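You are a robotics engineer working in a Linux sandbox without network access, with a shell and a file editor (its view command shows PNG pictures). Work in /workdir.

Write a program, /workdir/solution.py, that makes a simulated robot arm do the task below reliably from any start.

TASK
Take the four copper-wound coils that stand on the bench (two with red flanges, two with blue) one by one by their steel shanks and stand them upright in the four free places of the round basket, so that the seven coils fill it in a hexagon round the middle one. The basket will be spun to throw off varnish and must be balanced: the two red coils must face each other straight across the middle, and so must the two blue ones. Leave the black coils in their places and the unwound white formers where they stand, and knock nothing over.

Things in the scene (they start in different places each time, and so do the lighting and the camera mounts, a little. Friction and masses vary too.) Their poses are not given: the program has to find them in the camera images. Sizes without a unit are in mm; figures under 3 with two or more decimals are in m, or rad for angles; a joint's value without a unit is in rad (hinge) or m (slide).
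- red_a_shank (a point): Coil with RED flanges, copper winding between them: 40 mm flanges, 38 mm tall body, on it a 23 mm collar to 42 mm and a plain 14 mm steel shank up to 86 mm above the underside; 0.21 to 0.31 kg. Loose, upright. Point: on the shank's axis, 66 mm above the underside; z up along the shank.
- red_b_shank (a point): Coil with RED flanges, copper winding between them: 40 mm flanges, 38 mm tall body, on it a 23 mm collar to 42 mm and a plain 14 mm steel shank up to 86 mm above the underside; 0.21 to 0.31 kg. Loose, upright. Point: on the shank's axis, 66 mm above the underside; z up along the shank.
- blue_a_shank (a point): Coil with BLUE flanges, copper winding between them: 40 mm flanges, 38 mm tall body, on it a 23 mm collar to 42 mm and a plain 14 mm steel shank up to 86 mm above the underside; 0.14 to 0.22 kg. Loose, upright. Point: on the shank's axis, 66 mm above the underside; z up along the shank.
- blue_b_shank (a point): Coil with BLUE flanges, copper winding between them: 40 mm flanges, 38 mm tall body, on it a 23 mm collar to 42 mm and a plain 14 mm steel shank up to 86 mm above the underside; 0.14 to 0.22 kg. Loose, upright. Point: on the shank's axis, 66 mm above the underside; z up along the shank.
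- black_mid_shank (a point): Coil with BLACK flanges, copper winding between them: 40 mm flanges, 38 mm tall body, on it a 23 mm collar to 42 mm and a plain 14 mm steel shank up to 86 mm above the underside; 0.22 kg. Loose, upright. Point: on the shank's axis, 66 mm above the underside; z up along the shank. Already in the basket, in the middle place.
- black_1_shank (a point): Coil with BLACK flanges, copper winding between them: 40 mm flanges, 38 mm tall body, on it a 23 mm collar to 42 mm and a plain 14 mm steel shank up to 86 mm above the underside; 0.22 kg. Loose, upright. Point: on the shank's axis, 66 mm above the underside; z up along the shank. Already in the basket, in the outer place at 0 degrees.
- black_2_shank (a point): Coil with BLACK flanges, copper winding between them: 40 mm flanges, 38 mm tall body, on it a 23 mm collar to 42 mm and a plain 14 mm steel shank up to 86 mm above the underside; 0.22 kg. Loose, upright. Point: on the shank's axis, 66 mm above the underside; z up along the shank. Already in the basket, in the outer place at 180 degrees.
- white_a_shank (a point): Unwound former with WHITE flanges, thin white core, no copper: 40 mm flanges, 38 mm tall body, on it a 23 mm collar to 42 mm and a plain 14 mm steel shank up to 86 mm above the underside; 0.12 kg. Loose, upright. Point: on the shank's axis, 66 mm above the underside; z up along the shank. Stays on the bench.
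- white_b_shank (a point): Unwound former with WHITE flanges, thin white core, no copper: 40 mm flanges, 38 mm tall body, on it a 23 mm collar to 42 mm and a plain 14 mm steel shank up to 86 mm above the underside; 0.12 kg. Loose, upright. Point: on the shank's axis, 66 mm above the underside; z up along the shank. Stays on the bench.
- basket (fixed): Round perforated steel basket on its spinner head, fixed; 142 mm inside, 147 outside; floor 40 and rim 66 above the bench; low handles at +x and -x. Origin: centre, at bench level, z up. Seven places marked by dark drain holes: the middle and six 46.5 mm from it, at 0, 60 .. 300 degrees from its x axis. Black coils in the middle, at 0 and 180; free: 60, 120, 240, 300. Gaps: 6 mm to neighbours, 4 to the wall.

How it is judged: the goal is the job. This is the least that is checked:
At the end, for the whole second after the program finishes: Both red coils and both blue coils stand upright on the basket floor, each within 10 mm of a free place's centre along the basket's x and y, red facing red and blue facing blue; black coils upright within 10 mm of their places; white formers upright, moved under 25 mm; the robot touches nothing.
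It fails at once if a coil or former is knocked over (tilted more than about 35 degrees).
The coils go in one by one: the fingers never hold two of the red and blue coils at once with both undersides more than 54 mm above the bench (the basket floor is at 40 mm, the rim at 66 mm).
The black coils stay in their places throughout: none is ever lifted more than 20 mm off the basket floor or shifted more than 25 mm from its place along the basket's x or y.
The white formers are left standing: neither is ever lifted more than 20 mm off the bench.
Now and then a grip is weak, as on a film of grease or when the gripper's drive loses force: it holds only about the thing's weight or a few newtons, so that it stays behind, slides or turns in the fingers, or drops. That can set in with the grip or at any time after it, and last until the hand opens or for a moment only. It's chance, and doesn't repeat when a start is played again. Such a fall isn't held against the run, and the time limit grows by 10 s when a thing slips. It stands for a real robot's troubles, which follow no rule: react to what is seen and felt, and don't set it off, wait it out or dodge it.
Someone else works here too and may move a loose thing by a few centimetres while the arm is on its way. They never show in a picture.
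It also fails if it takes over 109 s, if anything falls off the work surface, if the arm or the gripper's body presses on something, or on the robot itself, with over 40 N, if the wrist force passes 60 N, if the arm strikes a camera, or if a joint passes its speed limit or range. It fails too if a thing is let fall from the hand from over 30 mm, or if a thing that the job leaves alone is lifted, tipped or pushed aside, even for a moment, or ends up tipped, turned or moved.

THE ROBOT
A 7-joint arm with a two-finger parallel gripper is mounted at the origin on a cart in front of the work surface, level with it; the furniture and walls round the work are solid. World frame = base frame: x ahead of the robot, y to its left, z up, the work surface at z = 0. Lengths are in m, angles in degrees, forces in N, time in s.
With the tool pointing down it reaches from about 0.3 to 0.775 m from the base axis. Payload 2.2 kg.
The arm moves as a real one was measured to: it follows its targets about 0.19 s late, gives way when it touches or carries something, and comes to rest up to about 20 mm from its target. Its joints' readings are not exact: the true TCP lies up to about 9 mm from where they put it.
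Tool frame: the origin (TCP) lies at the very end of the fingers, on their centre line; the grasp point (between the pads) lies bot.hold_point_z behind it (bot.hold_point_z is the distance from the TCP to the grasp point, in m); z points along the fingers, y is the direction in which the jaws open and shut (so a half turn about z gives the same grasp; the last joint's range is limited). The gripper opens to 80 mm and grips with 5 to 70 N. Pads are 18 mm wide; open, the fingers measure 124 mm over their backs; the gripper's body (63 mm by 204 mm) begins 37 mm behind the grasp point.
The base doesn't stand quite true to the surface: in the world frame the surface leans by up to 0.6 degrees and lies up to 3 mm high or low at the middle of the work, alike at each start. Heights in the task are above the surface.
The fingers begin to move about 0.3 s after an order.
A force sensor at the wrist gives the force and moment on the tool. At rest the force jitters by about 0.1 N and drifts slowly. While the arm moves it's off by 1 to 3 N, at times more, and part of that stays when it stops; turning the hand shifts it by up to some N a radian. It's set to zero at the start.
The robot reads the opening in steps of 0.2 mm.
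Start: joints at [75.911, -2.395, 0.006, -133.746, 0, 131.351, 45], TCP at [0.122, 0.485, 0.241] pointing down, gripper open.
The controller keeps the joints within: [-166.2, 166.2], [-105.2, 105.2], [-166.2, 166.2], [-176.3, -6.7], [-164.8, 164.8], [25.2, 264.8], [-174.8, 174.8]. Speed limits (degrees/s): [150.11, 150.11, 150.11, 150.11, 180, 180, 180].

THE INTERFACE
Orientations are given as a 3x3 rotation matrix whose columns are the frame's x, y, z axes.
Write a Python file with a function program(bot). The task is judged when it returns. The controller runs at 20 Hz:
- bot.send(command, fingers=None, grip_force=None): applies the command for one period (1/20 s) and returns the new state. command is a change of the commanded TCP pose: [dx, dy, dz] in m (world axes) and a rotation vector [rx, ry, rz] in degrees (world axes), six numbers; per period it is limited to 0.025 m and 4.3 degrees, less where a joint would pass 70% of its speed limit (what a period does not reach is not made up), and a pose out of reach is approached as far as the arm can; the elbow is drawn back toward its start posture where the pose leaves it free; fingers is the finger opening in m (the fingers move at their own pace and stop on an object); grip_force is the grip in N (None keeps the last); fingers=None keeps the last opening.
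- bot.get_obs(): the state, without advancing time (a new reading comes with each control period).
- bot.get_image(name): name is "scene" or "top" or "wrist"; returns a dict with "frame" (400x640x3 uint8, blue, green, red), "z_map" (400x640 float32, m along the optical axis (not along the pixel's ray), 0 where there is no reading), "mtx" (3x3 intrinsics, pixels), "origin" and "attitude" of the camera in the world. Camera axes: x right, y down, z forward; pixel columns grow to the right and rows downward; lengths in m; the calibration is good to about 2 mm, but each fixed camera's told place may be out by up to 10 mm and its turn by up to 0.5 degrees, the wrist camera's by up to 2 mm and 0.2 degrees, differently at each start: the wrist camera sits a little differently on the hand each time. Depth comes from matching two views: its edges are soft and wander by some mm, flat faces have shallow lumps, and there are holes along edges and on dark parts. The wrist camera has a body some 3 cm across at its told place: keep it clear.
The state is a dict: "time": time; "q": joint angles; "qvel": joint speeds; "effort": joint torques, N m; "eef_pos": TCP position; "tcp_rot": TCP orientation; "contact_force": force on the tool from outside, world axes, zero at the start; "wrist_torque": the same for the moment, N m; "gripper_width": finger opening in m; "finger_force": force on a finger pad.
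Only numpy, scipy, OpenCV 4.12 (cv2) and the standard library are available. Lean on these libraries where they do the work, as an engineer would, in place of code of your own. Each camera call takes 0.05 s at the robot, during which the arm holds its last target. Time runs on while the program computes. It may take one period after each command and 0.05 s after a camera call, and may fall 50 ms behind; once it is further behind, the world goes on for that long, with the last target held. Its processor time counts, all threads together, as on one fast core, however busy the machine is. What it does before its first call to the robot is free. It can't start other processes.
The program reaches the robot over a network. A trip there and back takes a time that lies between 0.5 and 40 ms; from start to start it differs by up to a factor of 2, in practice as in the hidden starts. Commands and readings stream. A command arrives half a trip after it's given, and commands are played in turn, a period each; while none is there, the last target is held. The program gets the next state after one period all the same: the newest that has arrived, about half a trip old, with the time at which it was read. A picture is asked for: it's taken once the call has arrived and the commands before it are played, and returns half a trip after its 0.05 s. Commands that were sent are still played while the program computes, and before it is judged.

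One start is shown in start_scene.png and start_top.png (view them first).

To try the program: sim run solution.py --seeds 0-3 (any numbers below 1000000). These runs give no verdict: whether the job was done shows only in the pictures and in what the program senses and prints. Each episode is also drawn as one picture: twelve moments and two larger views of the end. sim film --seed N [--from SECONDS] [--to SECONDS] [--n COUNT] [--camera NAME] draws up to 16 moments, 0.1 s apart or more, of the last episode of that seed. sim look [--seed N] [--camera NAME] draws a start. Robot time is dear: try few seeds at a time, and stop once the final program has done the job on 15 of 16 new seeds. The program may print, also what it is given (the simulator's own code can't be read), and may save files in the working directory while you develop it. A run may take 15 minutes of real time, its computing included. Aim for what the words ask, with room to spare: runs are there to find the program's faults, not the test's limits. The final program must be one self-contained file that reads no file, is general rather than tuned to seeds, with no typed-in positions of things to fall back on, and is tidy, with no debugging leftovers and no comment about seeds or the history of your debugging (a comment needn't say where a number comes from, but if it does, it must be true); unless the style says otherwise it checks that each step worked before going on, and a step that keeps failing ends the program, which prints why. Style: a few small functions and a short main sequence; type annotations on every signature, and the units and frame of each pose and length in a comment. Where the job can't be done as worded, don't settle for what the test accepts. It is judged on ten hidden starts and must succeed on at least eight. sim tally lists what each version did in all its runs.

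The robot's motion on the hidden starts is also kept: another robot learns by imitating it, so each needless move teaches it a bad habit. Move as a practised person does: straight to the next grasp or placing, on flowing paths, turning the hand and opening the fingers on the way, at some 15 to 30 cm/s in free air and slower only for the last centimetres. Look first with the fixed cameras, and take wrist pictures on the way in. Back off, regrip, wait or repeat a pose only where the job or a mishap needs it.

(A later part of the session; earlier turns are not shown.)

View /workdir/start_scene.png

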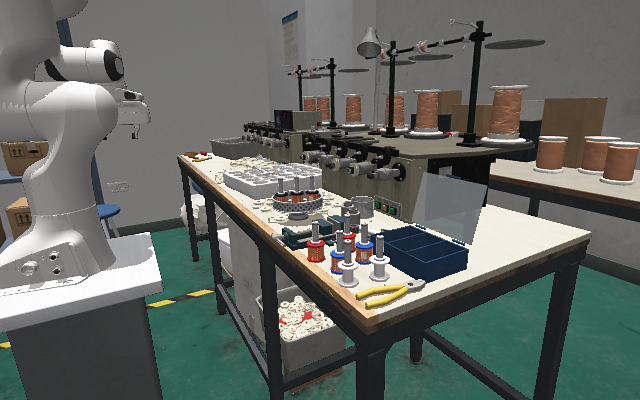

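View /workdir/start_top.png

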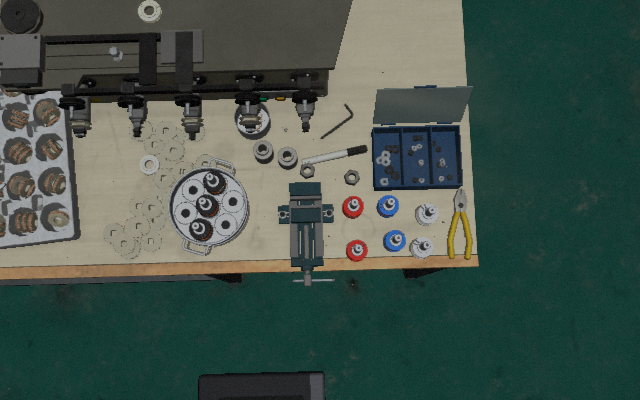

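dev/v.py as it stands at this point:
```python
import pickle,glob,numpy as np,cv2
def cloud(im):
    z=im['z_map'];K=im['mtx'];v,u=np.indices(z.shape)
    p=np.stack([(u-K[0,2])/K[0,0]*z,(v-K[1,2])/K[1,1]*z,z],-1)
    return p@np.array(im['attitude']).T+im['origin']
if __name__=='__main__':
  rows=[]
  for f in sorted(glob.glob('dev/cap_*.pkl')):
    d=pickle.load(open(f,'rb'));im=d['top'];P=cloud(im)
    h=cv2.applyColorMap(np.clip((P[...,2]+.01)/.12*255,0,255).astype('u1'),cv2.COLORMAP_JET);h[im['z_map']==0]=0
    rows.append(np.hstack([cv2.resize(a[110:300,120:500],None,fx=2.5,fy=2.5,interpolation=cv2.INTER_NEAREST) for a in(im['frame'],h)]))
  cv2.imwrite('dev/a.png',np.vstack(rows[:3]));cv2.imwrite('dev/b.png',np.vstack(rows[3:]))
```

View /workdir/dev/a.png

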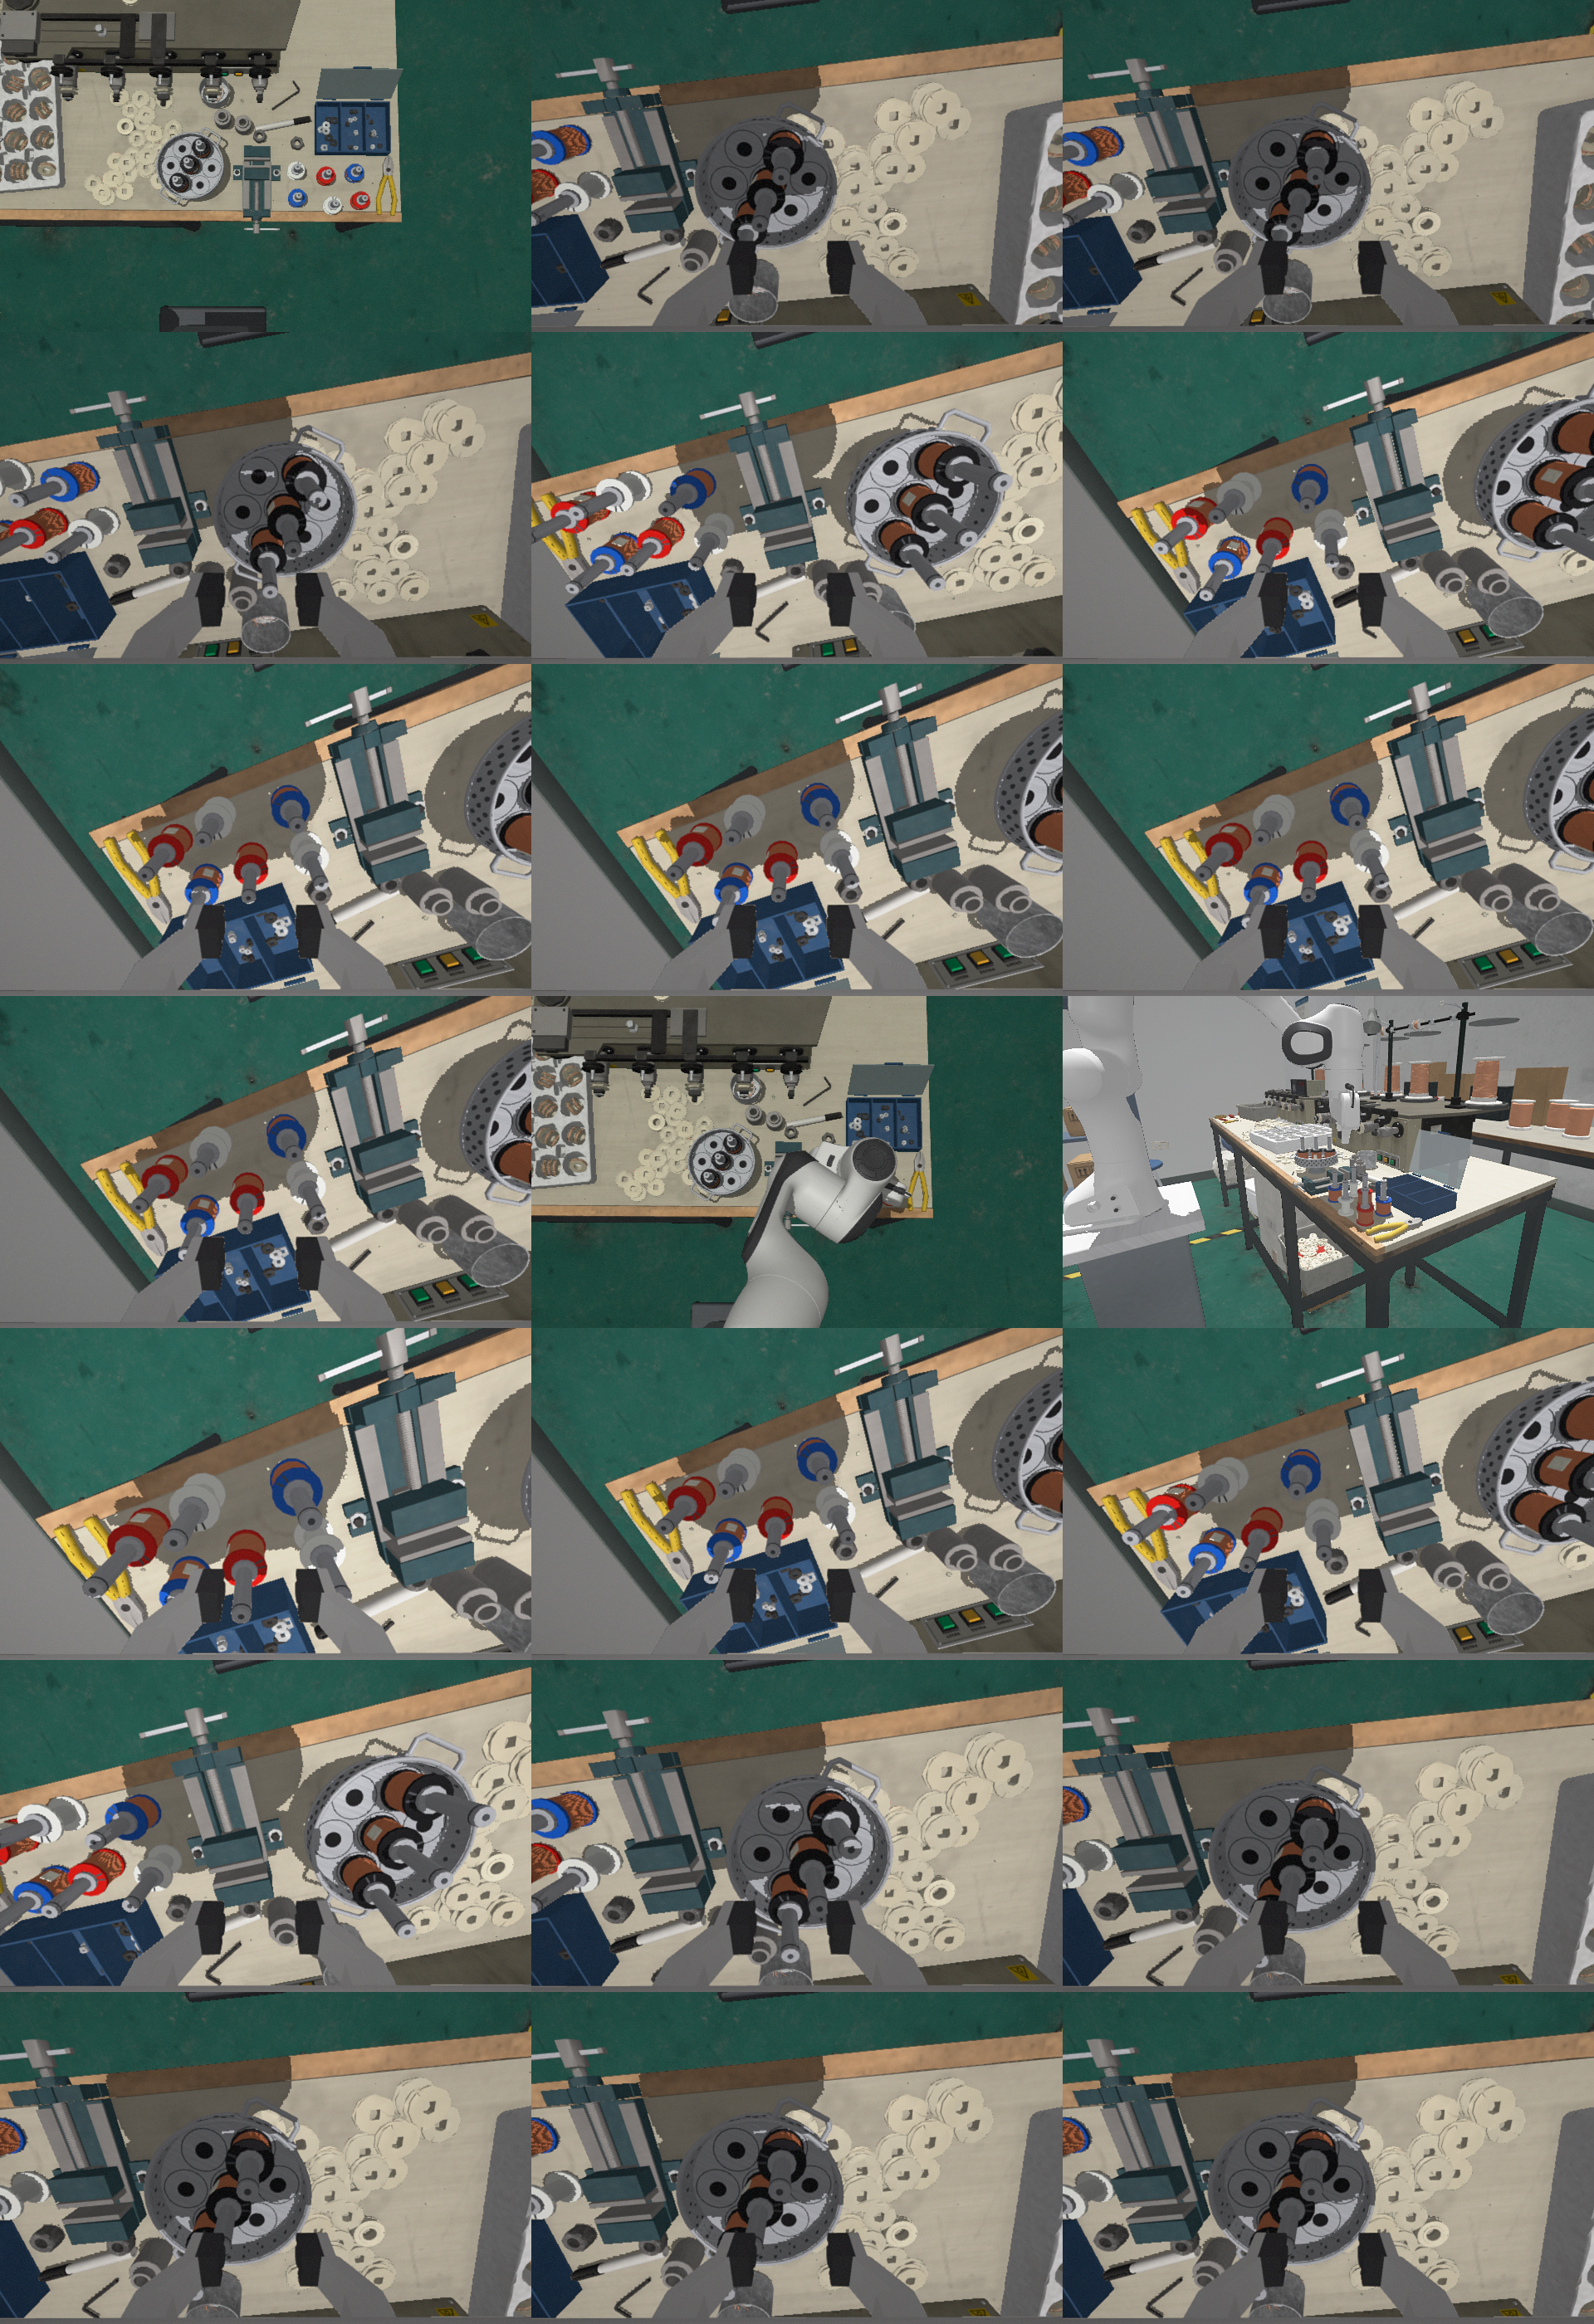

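```bash
cd /workdir; cat > dev/e2.py <<'E'
import sys;sys.path.insert(0,'dev')
from v import *
np.set_printoptions(linewidth=250,precision=1,suppress=True)
L,I=pickle.load(open('dev/ex.pkl','rb'))
rows=[]
for k in (8,12,1,20):
    im=I[k][2];P=cloud(im)
    h=cv2.applyColorMap(np.clip((P[...,2]+.01)/.15*255,0,255).astype('u1'),cv2.COLORMAP_JET);h[im['z_map']==0]=0
    rows.append(np.hstack([cv2.resize(a[110:390,90:490],None,fx=2,fy=2,interpolation=cv2.INTER_NEAREST) for a in(im['frame'],h)]))
cv2.imwrite('dev/a.png',np.vstack(rows[:2]));cv2.imwrite('dev/b.png',np.vstack(rows[2:]))
for n,k,im,o in I:
    P=cloud(im);hsv=cv2.cvtColor(im['frame'],cv2.COLOR_BGR2HSV)
    m=(im['z_map']>0)&(abs(P[...,2])<.02)&(P[...,0]>.44)&(P[...,0]<.7)&(abs(P[...,1])<.4)
    Q=P[m];A=np.c_[Q[:,0]-.5,Q[:,1]+.1,np.ones(len(Q))];w=np.ones(len(Q),bool)
    for t in (.01,.005,.003,.002,.002):
        c=np.linalg.lstsq(A[w],Q[w,2],rcond=None)[0];w=abs(A@c-Q[:,2])<t
    print(n,k,c*1000,w.mean())
E
python3 dev/e2.py
```

View /workdir/dev/a.png

View /workdir/dev/b.png

```text
top 0 [11.4 -7.3  1.2] 0.2988375236550419
wrist 92 [ 13.3 -18.7   2.5] 0.6501066907539044
wrist 100 [ 13.3 -18.7   2.4] 0.6500626076068242
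wrist 108 [ 12.1 -19.3   1.8] 0.6295293885016561
wrist 116 [ 10.  -20.1   0.3] 0.608293831323768
wrist 124 [  7.4 -21.5  -1.3] 0.7193835840418574
wrist 132 [  6.6 -22.2  -2. ] 0.6890776653812478
wrist 140 [  6.4 -22.3  -2.1] 0.6884469347882184
wrist 148 [  6.6 -22.3  -2.1] 0.6874023132228821
wrist 152 [  6.5 -22.5  -2.1] 0.6876287901089196
top 152 [ 7.2 -9.3  2. ] 0.29916235965068616
scene 152 [20.9  1.7  7. ] 0.41399327833791627
wrist 192 [  6.5 -22.   -2.3] 0.6767611066571874
wrist 312 [  6.6 -23.   -2.4] 0.6863578410539737
wrist 320 [  7.9 -22.1  -1.6] 0.7123246099468028
wrist 328 [ 11.3 -20.5   0.2] 0.6139294926913156
wrist 336 [ 12.5 -19.2   1.5] 0.6326546951847192
wrist 344 [ 13.8 -18.7   2.1] 0.6331169946087016
wrist 352 [ 13.7 -18.6   2.1] 0.6315687082303396
wrist 360 [ 13.7 -18.5   2.1] 0.6321822038730869
wrist 364 [ 13.8 -18.5   2.1] 0.6316388424203111
```

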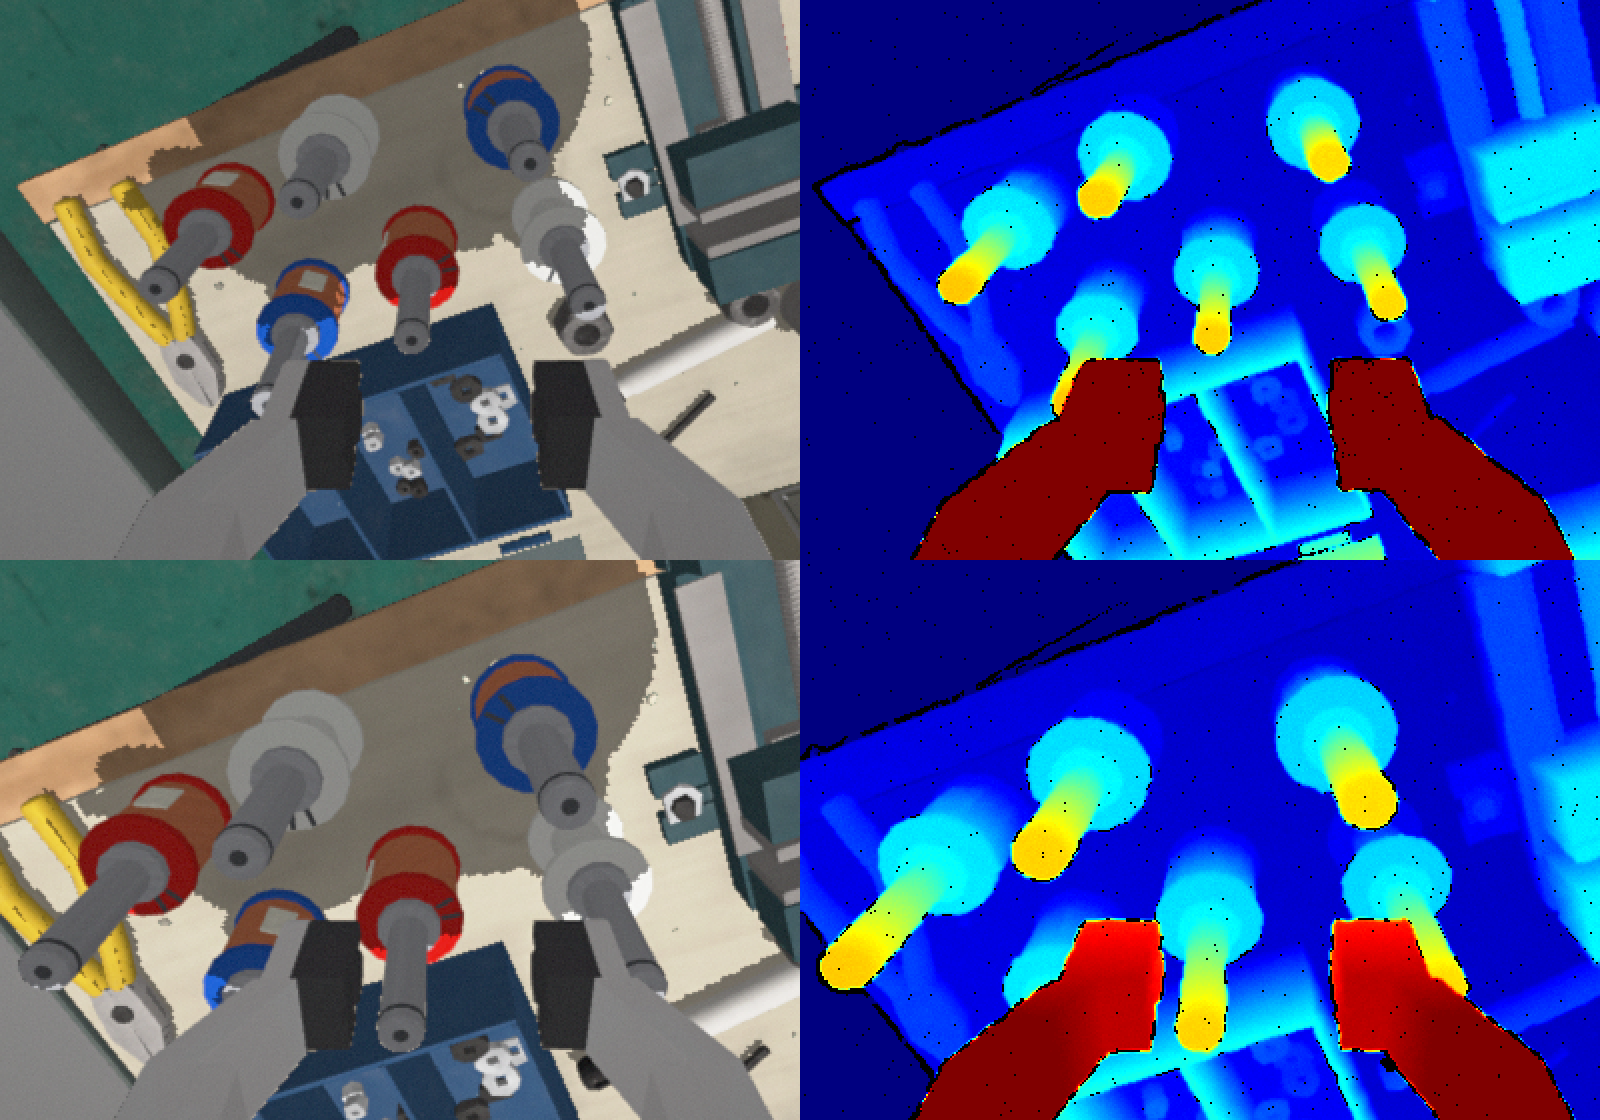

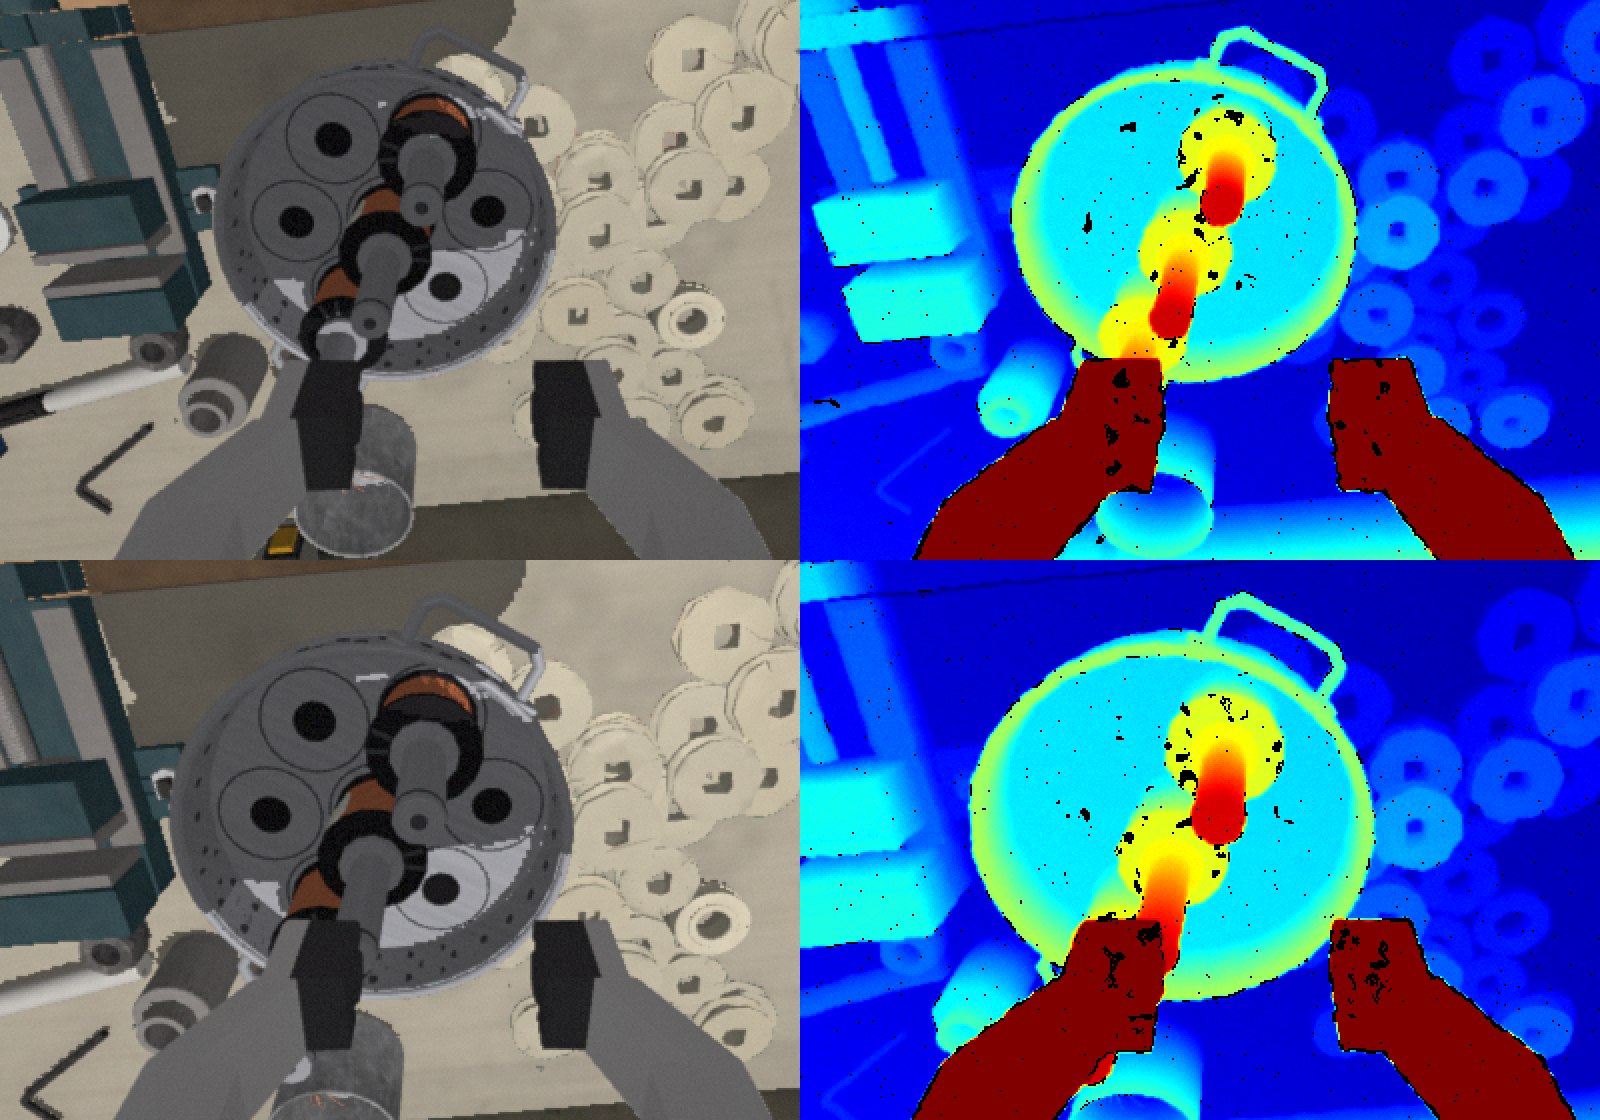

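```bash
cd /workdir; cat > dev/p.py <<'E'
import sys,time;sys.path.insert(0,'dev')
from v import *
from scipy.optimize import least_squares
np.set_printoptions(linewidth=250,precision=1,suppress=True)
L,I=pickle.load(open('dev/ex.pkl','rb'))
COIL=np.array([[0,20,0,3],[0,18.5,0,38],[0,20,35,38],[0,11.5,38,42],[0,7,42,86]])/1000
BASK=np.array([[0,73.5,30,40],[71,73.5,30,66]])/1000
def rz(P,b,n):
    d=P-b;h=d@n;return np.linalg.norm(d-h[:,None]*n,axis=1),h
def sdf(S,r,h):
    dr=np.maximum(np.where(S[:,0]>0,S[:,0],-1)[:,None]-r,r-S[:,1,None]);dz=np.maximum(S[:,2,None]-h,h-S[:,3,None])
    return (np.hypot(np.maximum(dr,0),np.maximum(dz,0))+np.minimum(np.maximum(dr,dz),0)).min(0)
def fit(S,P,b,n):
    s=least_squares(lambda x:sdf(S,*rz(P,b+x/1000,n))*1000,np.zeros(3),loss='cauchy',f_scale=1,xtol=1e-2)
    return b+s.x/1000,s
def plane(P):
    Q=P[abs(P[:,2])<.02][::10];A=np.c_[Q[:,:2],np.ones(len(Q))];w=np.ones(len(Q),bool)
    for t in (.01,.005,.003,.002,.002):
        c=np.linalg.lstsq(A[w],Q[w,2],rcond=None)[0];w=abs(A@c-Q[:,2])<t
    n=np.r_[-c[:2],1];return c,n/np.linalg.norm(n)
img=np.full((900,1800,3),255,'u1')
def plot(r,h,x0):
    for a,b in zip(r,h): cv2.circle(img,(int(x0+a*9000),int(850-b*9000)),1,(0,0,0),-1)
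for k in (1,3,4,5,8,12,15,16,17,20):
    im=I[k][2];P3=cloud(im);P=P3[im['z_map']>0];c,n=plane(P);H=P[:,2]-P[:,:2]@c[:2]-c[2]
    on=lambda x,y,h=0:np.array([x,y,c@[x,y,1]+h])
    print('pic',k,im['origin']*1000)
    m=(H>.08)&(H<.09)&(P[:,1]<-.18)&(P[:,0]<.6)&(im['z_map'][im['z_map']>0]>.13)
    from scipy.cluster.hierarchy import fclusterdata
    Q=P[m][::3]
    if len(Q)>20:
      lab=fclusterdata(Q[:,:2],.01,'distance')
      for g in sorted([Q[lab==l].mean(0) for l in set(lab) if (lab==l).sum()>10],key=lambda g:g[1]):
        b=g-n*.084;r,h=rz(P,b,n);S=P[(r<.025)&(h>.006)&(h<.092)]
        b2,s=fit(COIL,S[::max(1,len(S)//400)],b,n);print('   coil',b*1000,b2*1000,'%.1f'%((b2[2]-c@[*b2[:2],1])*1000),s.nfev,'%.2f'%np.mean(abs(s.fun)<1.5))
        if k==12 and abs(b[1]+.275)<.02 and b[0]>.49: plot(*rz(S,b2,n),50)
    if k in (8,12):continue
    b=on(.537,.02)
    for it in range(2):
        r,h=rz(P,b,n);S=P[(r<.082)&(h>.035)&(h<.07)&((r>.066)|(h<.043))]
        b,s=fit(BASK,S[::max(1,len(S)//800)],b,n)
    print('   basket',b*1000,'%.1f'%((b[2]-c@[*b[:2],1])*1000),'%.2f'%np.mean(abs(s.fun)<1.5))
    if k==20: plot(*rz(S,b,n),350)
    v,u=np.indices((400,640));K=im['mtx'];D=np.stack([(u-K[0,2])/K[0,0],(v-K[1,2])/K[1,1],u*0+1],-1)@im['attitude'].T
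    F=im['origin']+D*(((b+n*.04-im['origin'])@n)/(D@n))[...,None]
    nl,lab,st,ce=cv2.connectedComponentsWithStats((im['frame'].max(2)<45).astype('u1'))
    for l in range(1,nl):
        q=F[lab==l]-(b+n*.04);mm=q.mean(0)
        if st[l,4]>100 and .035<np.linalg.norm(mm)<.06 and np.linalg.norm(q-mm,axis=1).max()<.01: print('     hole r %.1f a %.1f'%(np.linalg.norm(mm)*1000,np.degrees(np.arctan2(mm[1],mm[0]))%60),mm*1000)
    for j in (-1,0,1):
        g=b+n*.04+j*.0465*np.array([np.cos(-.6),np.sin(-.6),0])
        for it in range(2):
            r,h=rz(P,g,n);S=P[(r<.023)&(h>.006)&(h<.092)]
            if len(S)<50:break
            g,s=fit(COIL,S[::max(1,len(S)//400)],g,n)
        mm=g-b-n*.04;print('     black r %.1f a %.1f'%(np.linalg.norm(mm)*1000,np.degrees(np.arctan2(mm[1],mm[0]))%60),mm*1000,'%.2f'%np.mean(abs(s.fun)<1.5))
im,o=I[20][2:];T=(cloud(im)[im['z_map']>0]-o['eef_pos'])@o['tcp_rot'];T=T[(T[:,2]<.005)&(abs(T[:,0])<.04)]
for p in T: cv2.circle(img,(int(1450+p[1]*6000),int(400+p[2]*6000)),1,(0,0,0),-1);cv2.circle(img,(int(1450+p[1]*6000),int(700+p[0]*6000)),1,(0,0,200),-1)
for z in np.arange(0,-.05,-.005):
    q=T[abs(T[:,2]-z)<.001]
    if len(q):print(z*1000,np.array([abs(q[:,1]).min(),q[:,1].min(),q[:,1].max(),q[:,0].max()])*1000)
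cv2.imwrite('dev/a.png',img)
E
python3 dev/p.py
```

View /workdir/dev/a.png

```text
pic 1 [435.4  42.4 287.6]
   coil [ 543.2 -235.3    6.1] [ 544.4 -240.6    7.3] 1.5 7 0.76
   basket [544.    0.3   3.1] 1.7 0.91
     hole r 45.9 a 31.0 [-39.3 -23.6  -0. ]
     hole r 44.4 a 24.9 [ 3.9 44.2 -0.8]
     hole r 48.4 a 29.8 [ -0.2 -48.4   0.9]
     hole r 47.2 a 24.1 [43.1 19.3  0.2]
     black r 42.2 a 30.4 [-36.7  20.8  -1.2] 0.94
     black r 4.0 a 32.0 [ 3.5 -1.9 -0.2] 0.94
     black r 49.5 a 28.7 [ 42.3 -25.8   0.8] 0.90
pic 3 [435.9  -7.2 286.5]
   coil [ 479.6 -241.6    6. ] [ 480.3 -244.9    6. ] 1.5 5 0.95
   coil [ 541.2 -238.2    6.6] [ 542.8 -241.5    6.7] 1.5 6 0.82
   basket [541.6   2.6   2.1] 1.6 0.87
     hole r 46.6 a 34.8 [-38.3 -26.6   0.1]
     hole r 51.5 a 30.9 [  0.8 -51.5   1. ]
     black r 40.2 a 32.9 [-35.8  18.3  -0.9] 0.95
     black r 6.7 a 15.0 [ 4.8 -4.8 -0. ] 0.97
     black r 52.3 a 26.1 [ 43.4 -29.1   1. ] 0.95
pic 4 [ 420.2 -107.4  281.5]
   coil [ 474.7 -382.     4.4] [ 473.9 -388.7    7.6] 1.6 7 0.88
   coil [ 536.1 -372.4    7.4] [ 537.2 -375.9    7.8] 1.5 6 0.92
   coil [ 460.9 -322.6    6.1] [ 461.4 -325.2    6.1] 1.4 5 0.84
   coil [ 528.  -307.7    6.4] [ 529.7 -310.4    6.4] 1.4 5 0.93
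   coil [ 476.  -242.9    5.3] [ 477.4 -245.3    4.7] 1.5 5 0.98
   coil [ 537.9 -239.9    5. ] [ 540.1 -241.6    5.3] 1.6 5 0.86
   basket [537.    6.4   0.4] 1.7 0.80
     hole r 48.0 a 39.9 [-36.8 -30.8   0.3]
     hole r 55.7 a 32.3 [  2.3 -55.7   1.1]
     black r 37.2 a 37.5 [-34.4  14.2  -1. ] 0.96
     black r 10.5 a 5.1 [ 6.1 -8.6 -0. ] 0.96
     black r 55.7 a 23.6 [ 44.9 -33.1   0.9] 0.96
pic 5 [ 402.7 -200.9  274.5]
   coil [ 469.8 -386.1    6.3] [ 471.5 -389.1    6.3] 1.3 5 0.93
   coil [ 532.6 -373.8    6.2] [ 534.7 -376.1    6.6] 1.6 6 0.97
   coil [ 457.5 -323.8    5.3] [ 458.7 -325.7    5. ] 1.4 7 0.92
   coil [ 522.5 -307.5    4.5] [ 527.  -310.3    5.2] 1.6 8 0.97
   coil [ 472.7 -244.2    4.3] [ 474.5 -245.3    3.4] 1.4 6 0.95
   coil [ 534.2 -241.1    4.4] [ 536.7 -241.6    3.8] 1.6 5 0.91
   basket [535.    2.1  -1.1] 1.9 0.84
     hole r 45.5 a 35.4 [-37.1 -26.3   0.4]
     hole r 51.0 a 31.7 [  1.5 -50.9   1.1]
     black r 39.8 a 32.1 [-35.1  18.6  -2.1] 0.97
     black r 6.6 a 20.3 [ 5.1 -4.2 -0.1] 0.91
     black r 52.6 a 26.5 [ 43.9 -29.    0.6] 0.95
pic 8 [ 402.2 -245.2  267. ]
   coil [ 468.7 -386.7    6.2] [ 469.8 -389.4    5.8] 1.2 7 0.95
   coil [ 528.  -376.1    6.2] [ 533.6 -376.4    5.9] 1.4 7 0.94
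   coil [ 455.8 -324.     5.2] [ 457.6 -325.9    4.5] 1.4 6 0.95
   coil [ 523.2 -309.5    4.8] [ 525.4 -310.7    4.5] 1.5 5 0.97
   coil [ 471.2 -245.5    3.8] [ 473.2 -245.4    2.8] 1.5 7 0.94
   coil [ 533.1 -241.9    3.5] [ 535.7 -242.     3.1] 1.6 6 0.90
pic 12 [ 403.9 -247.8  207.2]
   coil [ 468.8 -385.3    5.6] [ 470.4 -388.5    5.6] 1.3 6 0.97
   coil [ 456.3 -322.8    4.7] [ 457.9 -324.6    4.1] 1.3 6 0.93
   coil [ 522.9 -308.4    4.3] [ 525.9 -309.4    4.2] 1.5 5 0.97
   coil [ 471.3 -244.5    3.2] [ 473.6 -244.4    2.5] 1.5 6 0.97
   coil [ 530.4 -238.4    2.3] [ 535.9 -241.     2.8] 1.6 8 0.88
pic 15 [ 429.9 -101.4  255.2]
   coil [ 464.3 -318.5    1.8] [ 462.1 -325.1    6.3] 1.7 8 0.72
   coil [ 528.4 -306.7    6.3] [ 530.2 -309.9    6.5] 1.7 6 0.92
   coil [ 476.7 -242.3    4.9] [ 477.8 -245.1    4.5] 1.4 5 0.97
   coil [ 538.1 -239.     5.2] [ 540.1 -241.4    5.2] 1.7 5 0.87
   basket [537.9   2.6   0.3] 1.7 0.84
     hole r 45.9 a 35.6 [-37.3 -26.7   0.2]
     hole r 51.7 a 32.1 [  1.9 -51.6   1.1]
     black r 39.3 a 32.4 [-34.9  18.2  -1. ] 0.97
     black r 7.2 a 20.6 [ 5.6 -4.6 -0.1] 0.95
     black r 53.1 a 26.6 [ 44.4 -29.2   0.8] 0.97
pic 16 [437.3  -4.2 251.6]
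   coil [ 541.8 -235.3    5.3] [ 542.8 -240.4    6.5] 1.7 8 0.78
   basket [534.2  10.1   1.7] 1.7 0.82
     hole r 45.2 a 47.6 [-30.5 -33.4   0.3]
     hole r 58.9 a 38.2 [  8.4 -58.3   1.2]
     black r 30.4 a 38.1 [-28.2  11.3  -0.9] 0.97
     black r 9.5 a 35.9 [ 1.  -9.4 -0. ] 0.49
     black r 62.2 a 24.9 [ 50.8 -35.7   1.2] 0.96
pic 17 [436.8  36.5 251.5]
   basket [542.7   2.8   2.6] 1.7 0.90
     hole r 46.0 a 34.0 [-38.2 -25.7  -0. ]
     hole r 42.5 a 23.3 [ 5.  42.2 -0.7]
     hole r 50.5 a 31.2 [  1.1 -50.5   1. ]
     hole r 47.4 a 21.4 [44.2 17.3  0.2]
     black r 40.3 a 32.3 [-35.7  18.7  -1.1] 0.96
     black r 6.0 a 21.9 [ 4.7 -3.7 -0.1] 0.93
     black r 51.6 a 28.3 [ 43.9 -27.1   1.1] 0.84
pic 20 [436.8  38.2 250.4]
   basket [543.1   2.3   2.7] 1.8 0.91
     hole r 45.9 a 33.0 [-38.5 -25.   -0. ]
     hole r 43.0 a 23.9 [ 4.6 42.8 -0.7]
     hole r 50.0 a 30.8 [  0.7 -50.    0.9]
     hole r 47.3 a 22.3 [43.7 18.   0.2]
     black r 40.9 a 31.4 [-35.9  19.5  -1.2] 0.97
     black r 5.5 a 27.3 [ 4.6 -3.  -0.2] 0.93
     black r 51.3 a 28.0 [ 43.5 -27.1   0.9] 0.85
0.0 [ 16.9 -35.4  60.6   4.4]
-5.0 [ 16.1 -56.7  50.9   8.3]
-10.0 [ 16.4 -61.9  41.    8.9]
-15.0 [ 16.  -51.   45.9   8.7]
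-20.0 [  16.5 -114.   108.6    8.6]
-25.0 [   8.  -108.1  104.3    9.6]
-30.0 [ 21.1 -95.5  86.8   9.7]
-35.0 [  6.9 -88.7  90.2  10.4]
-40.0 [  1.6 -81.   93.4  11. ]
-45.0 [  1.6 -78.6  83.4  11.7]
```

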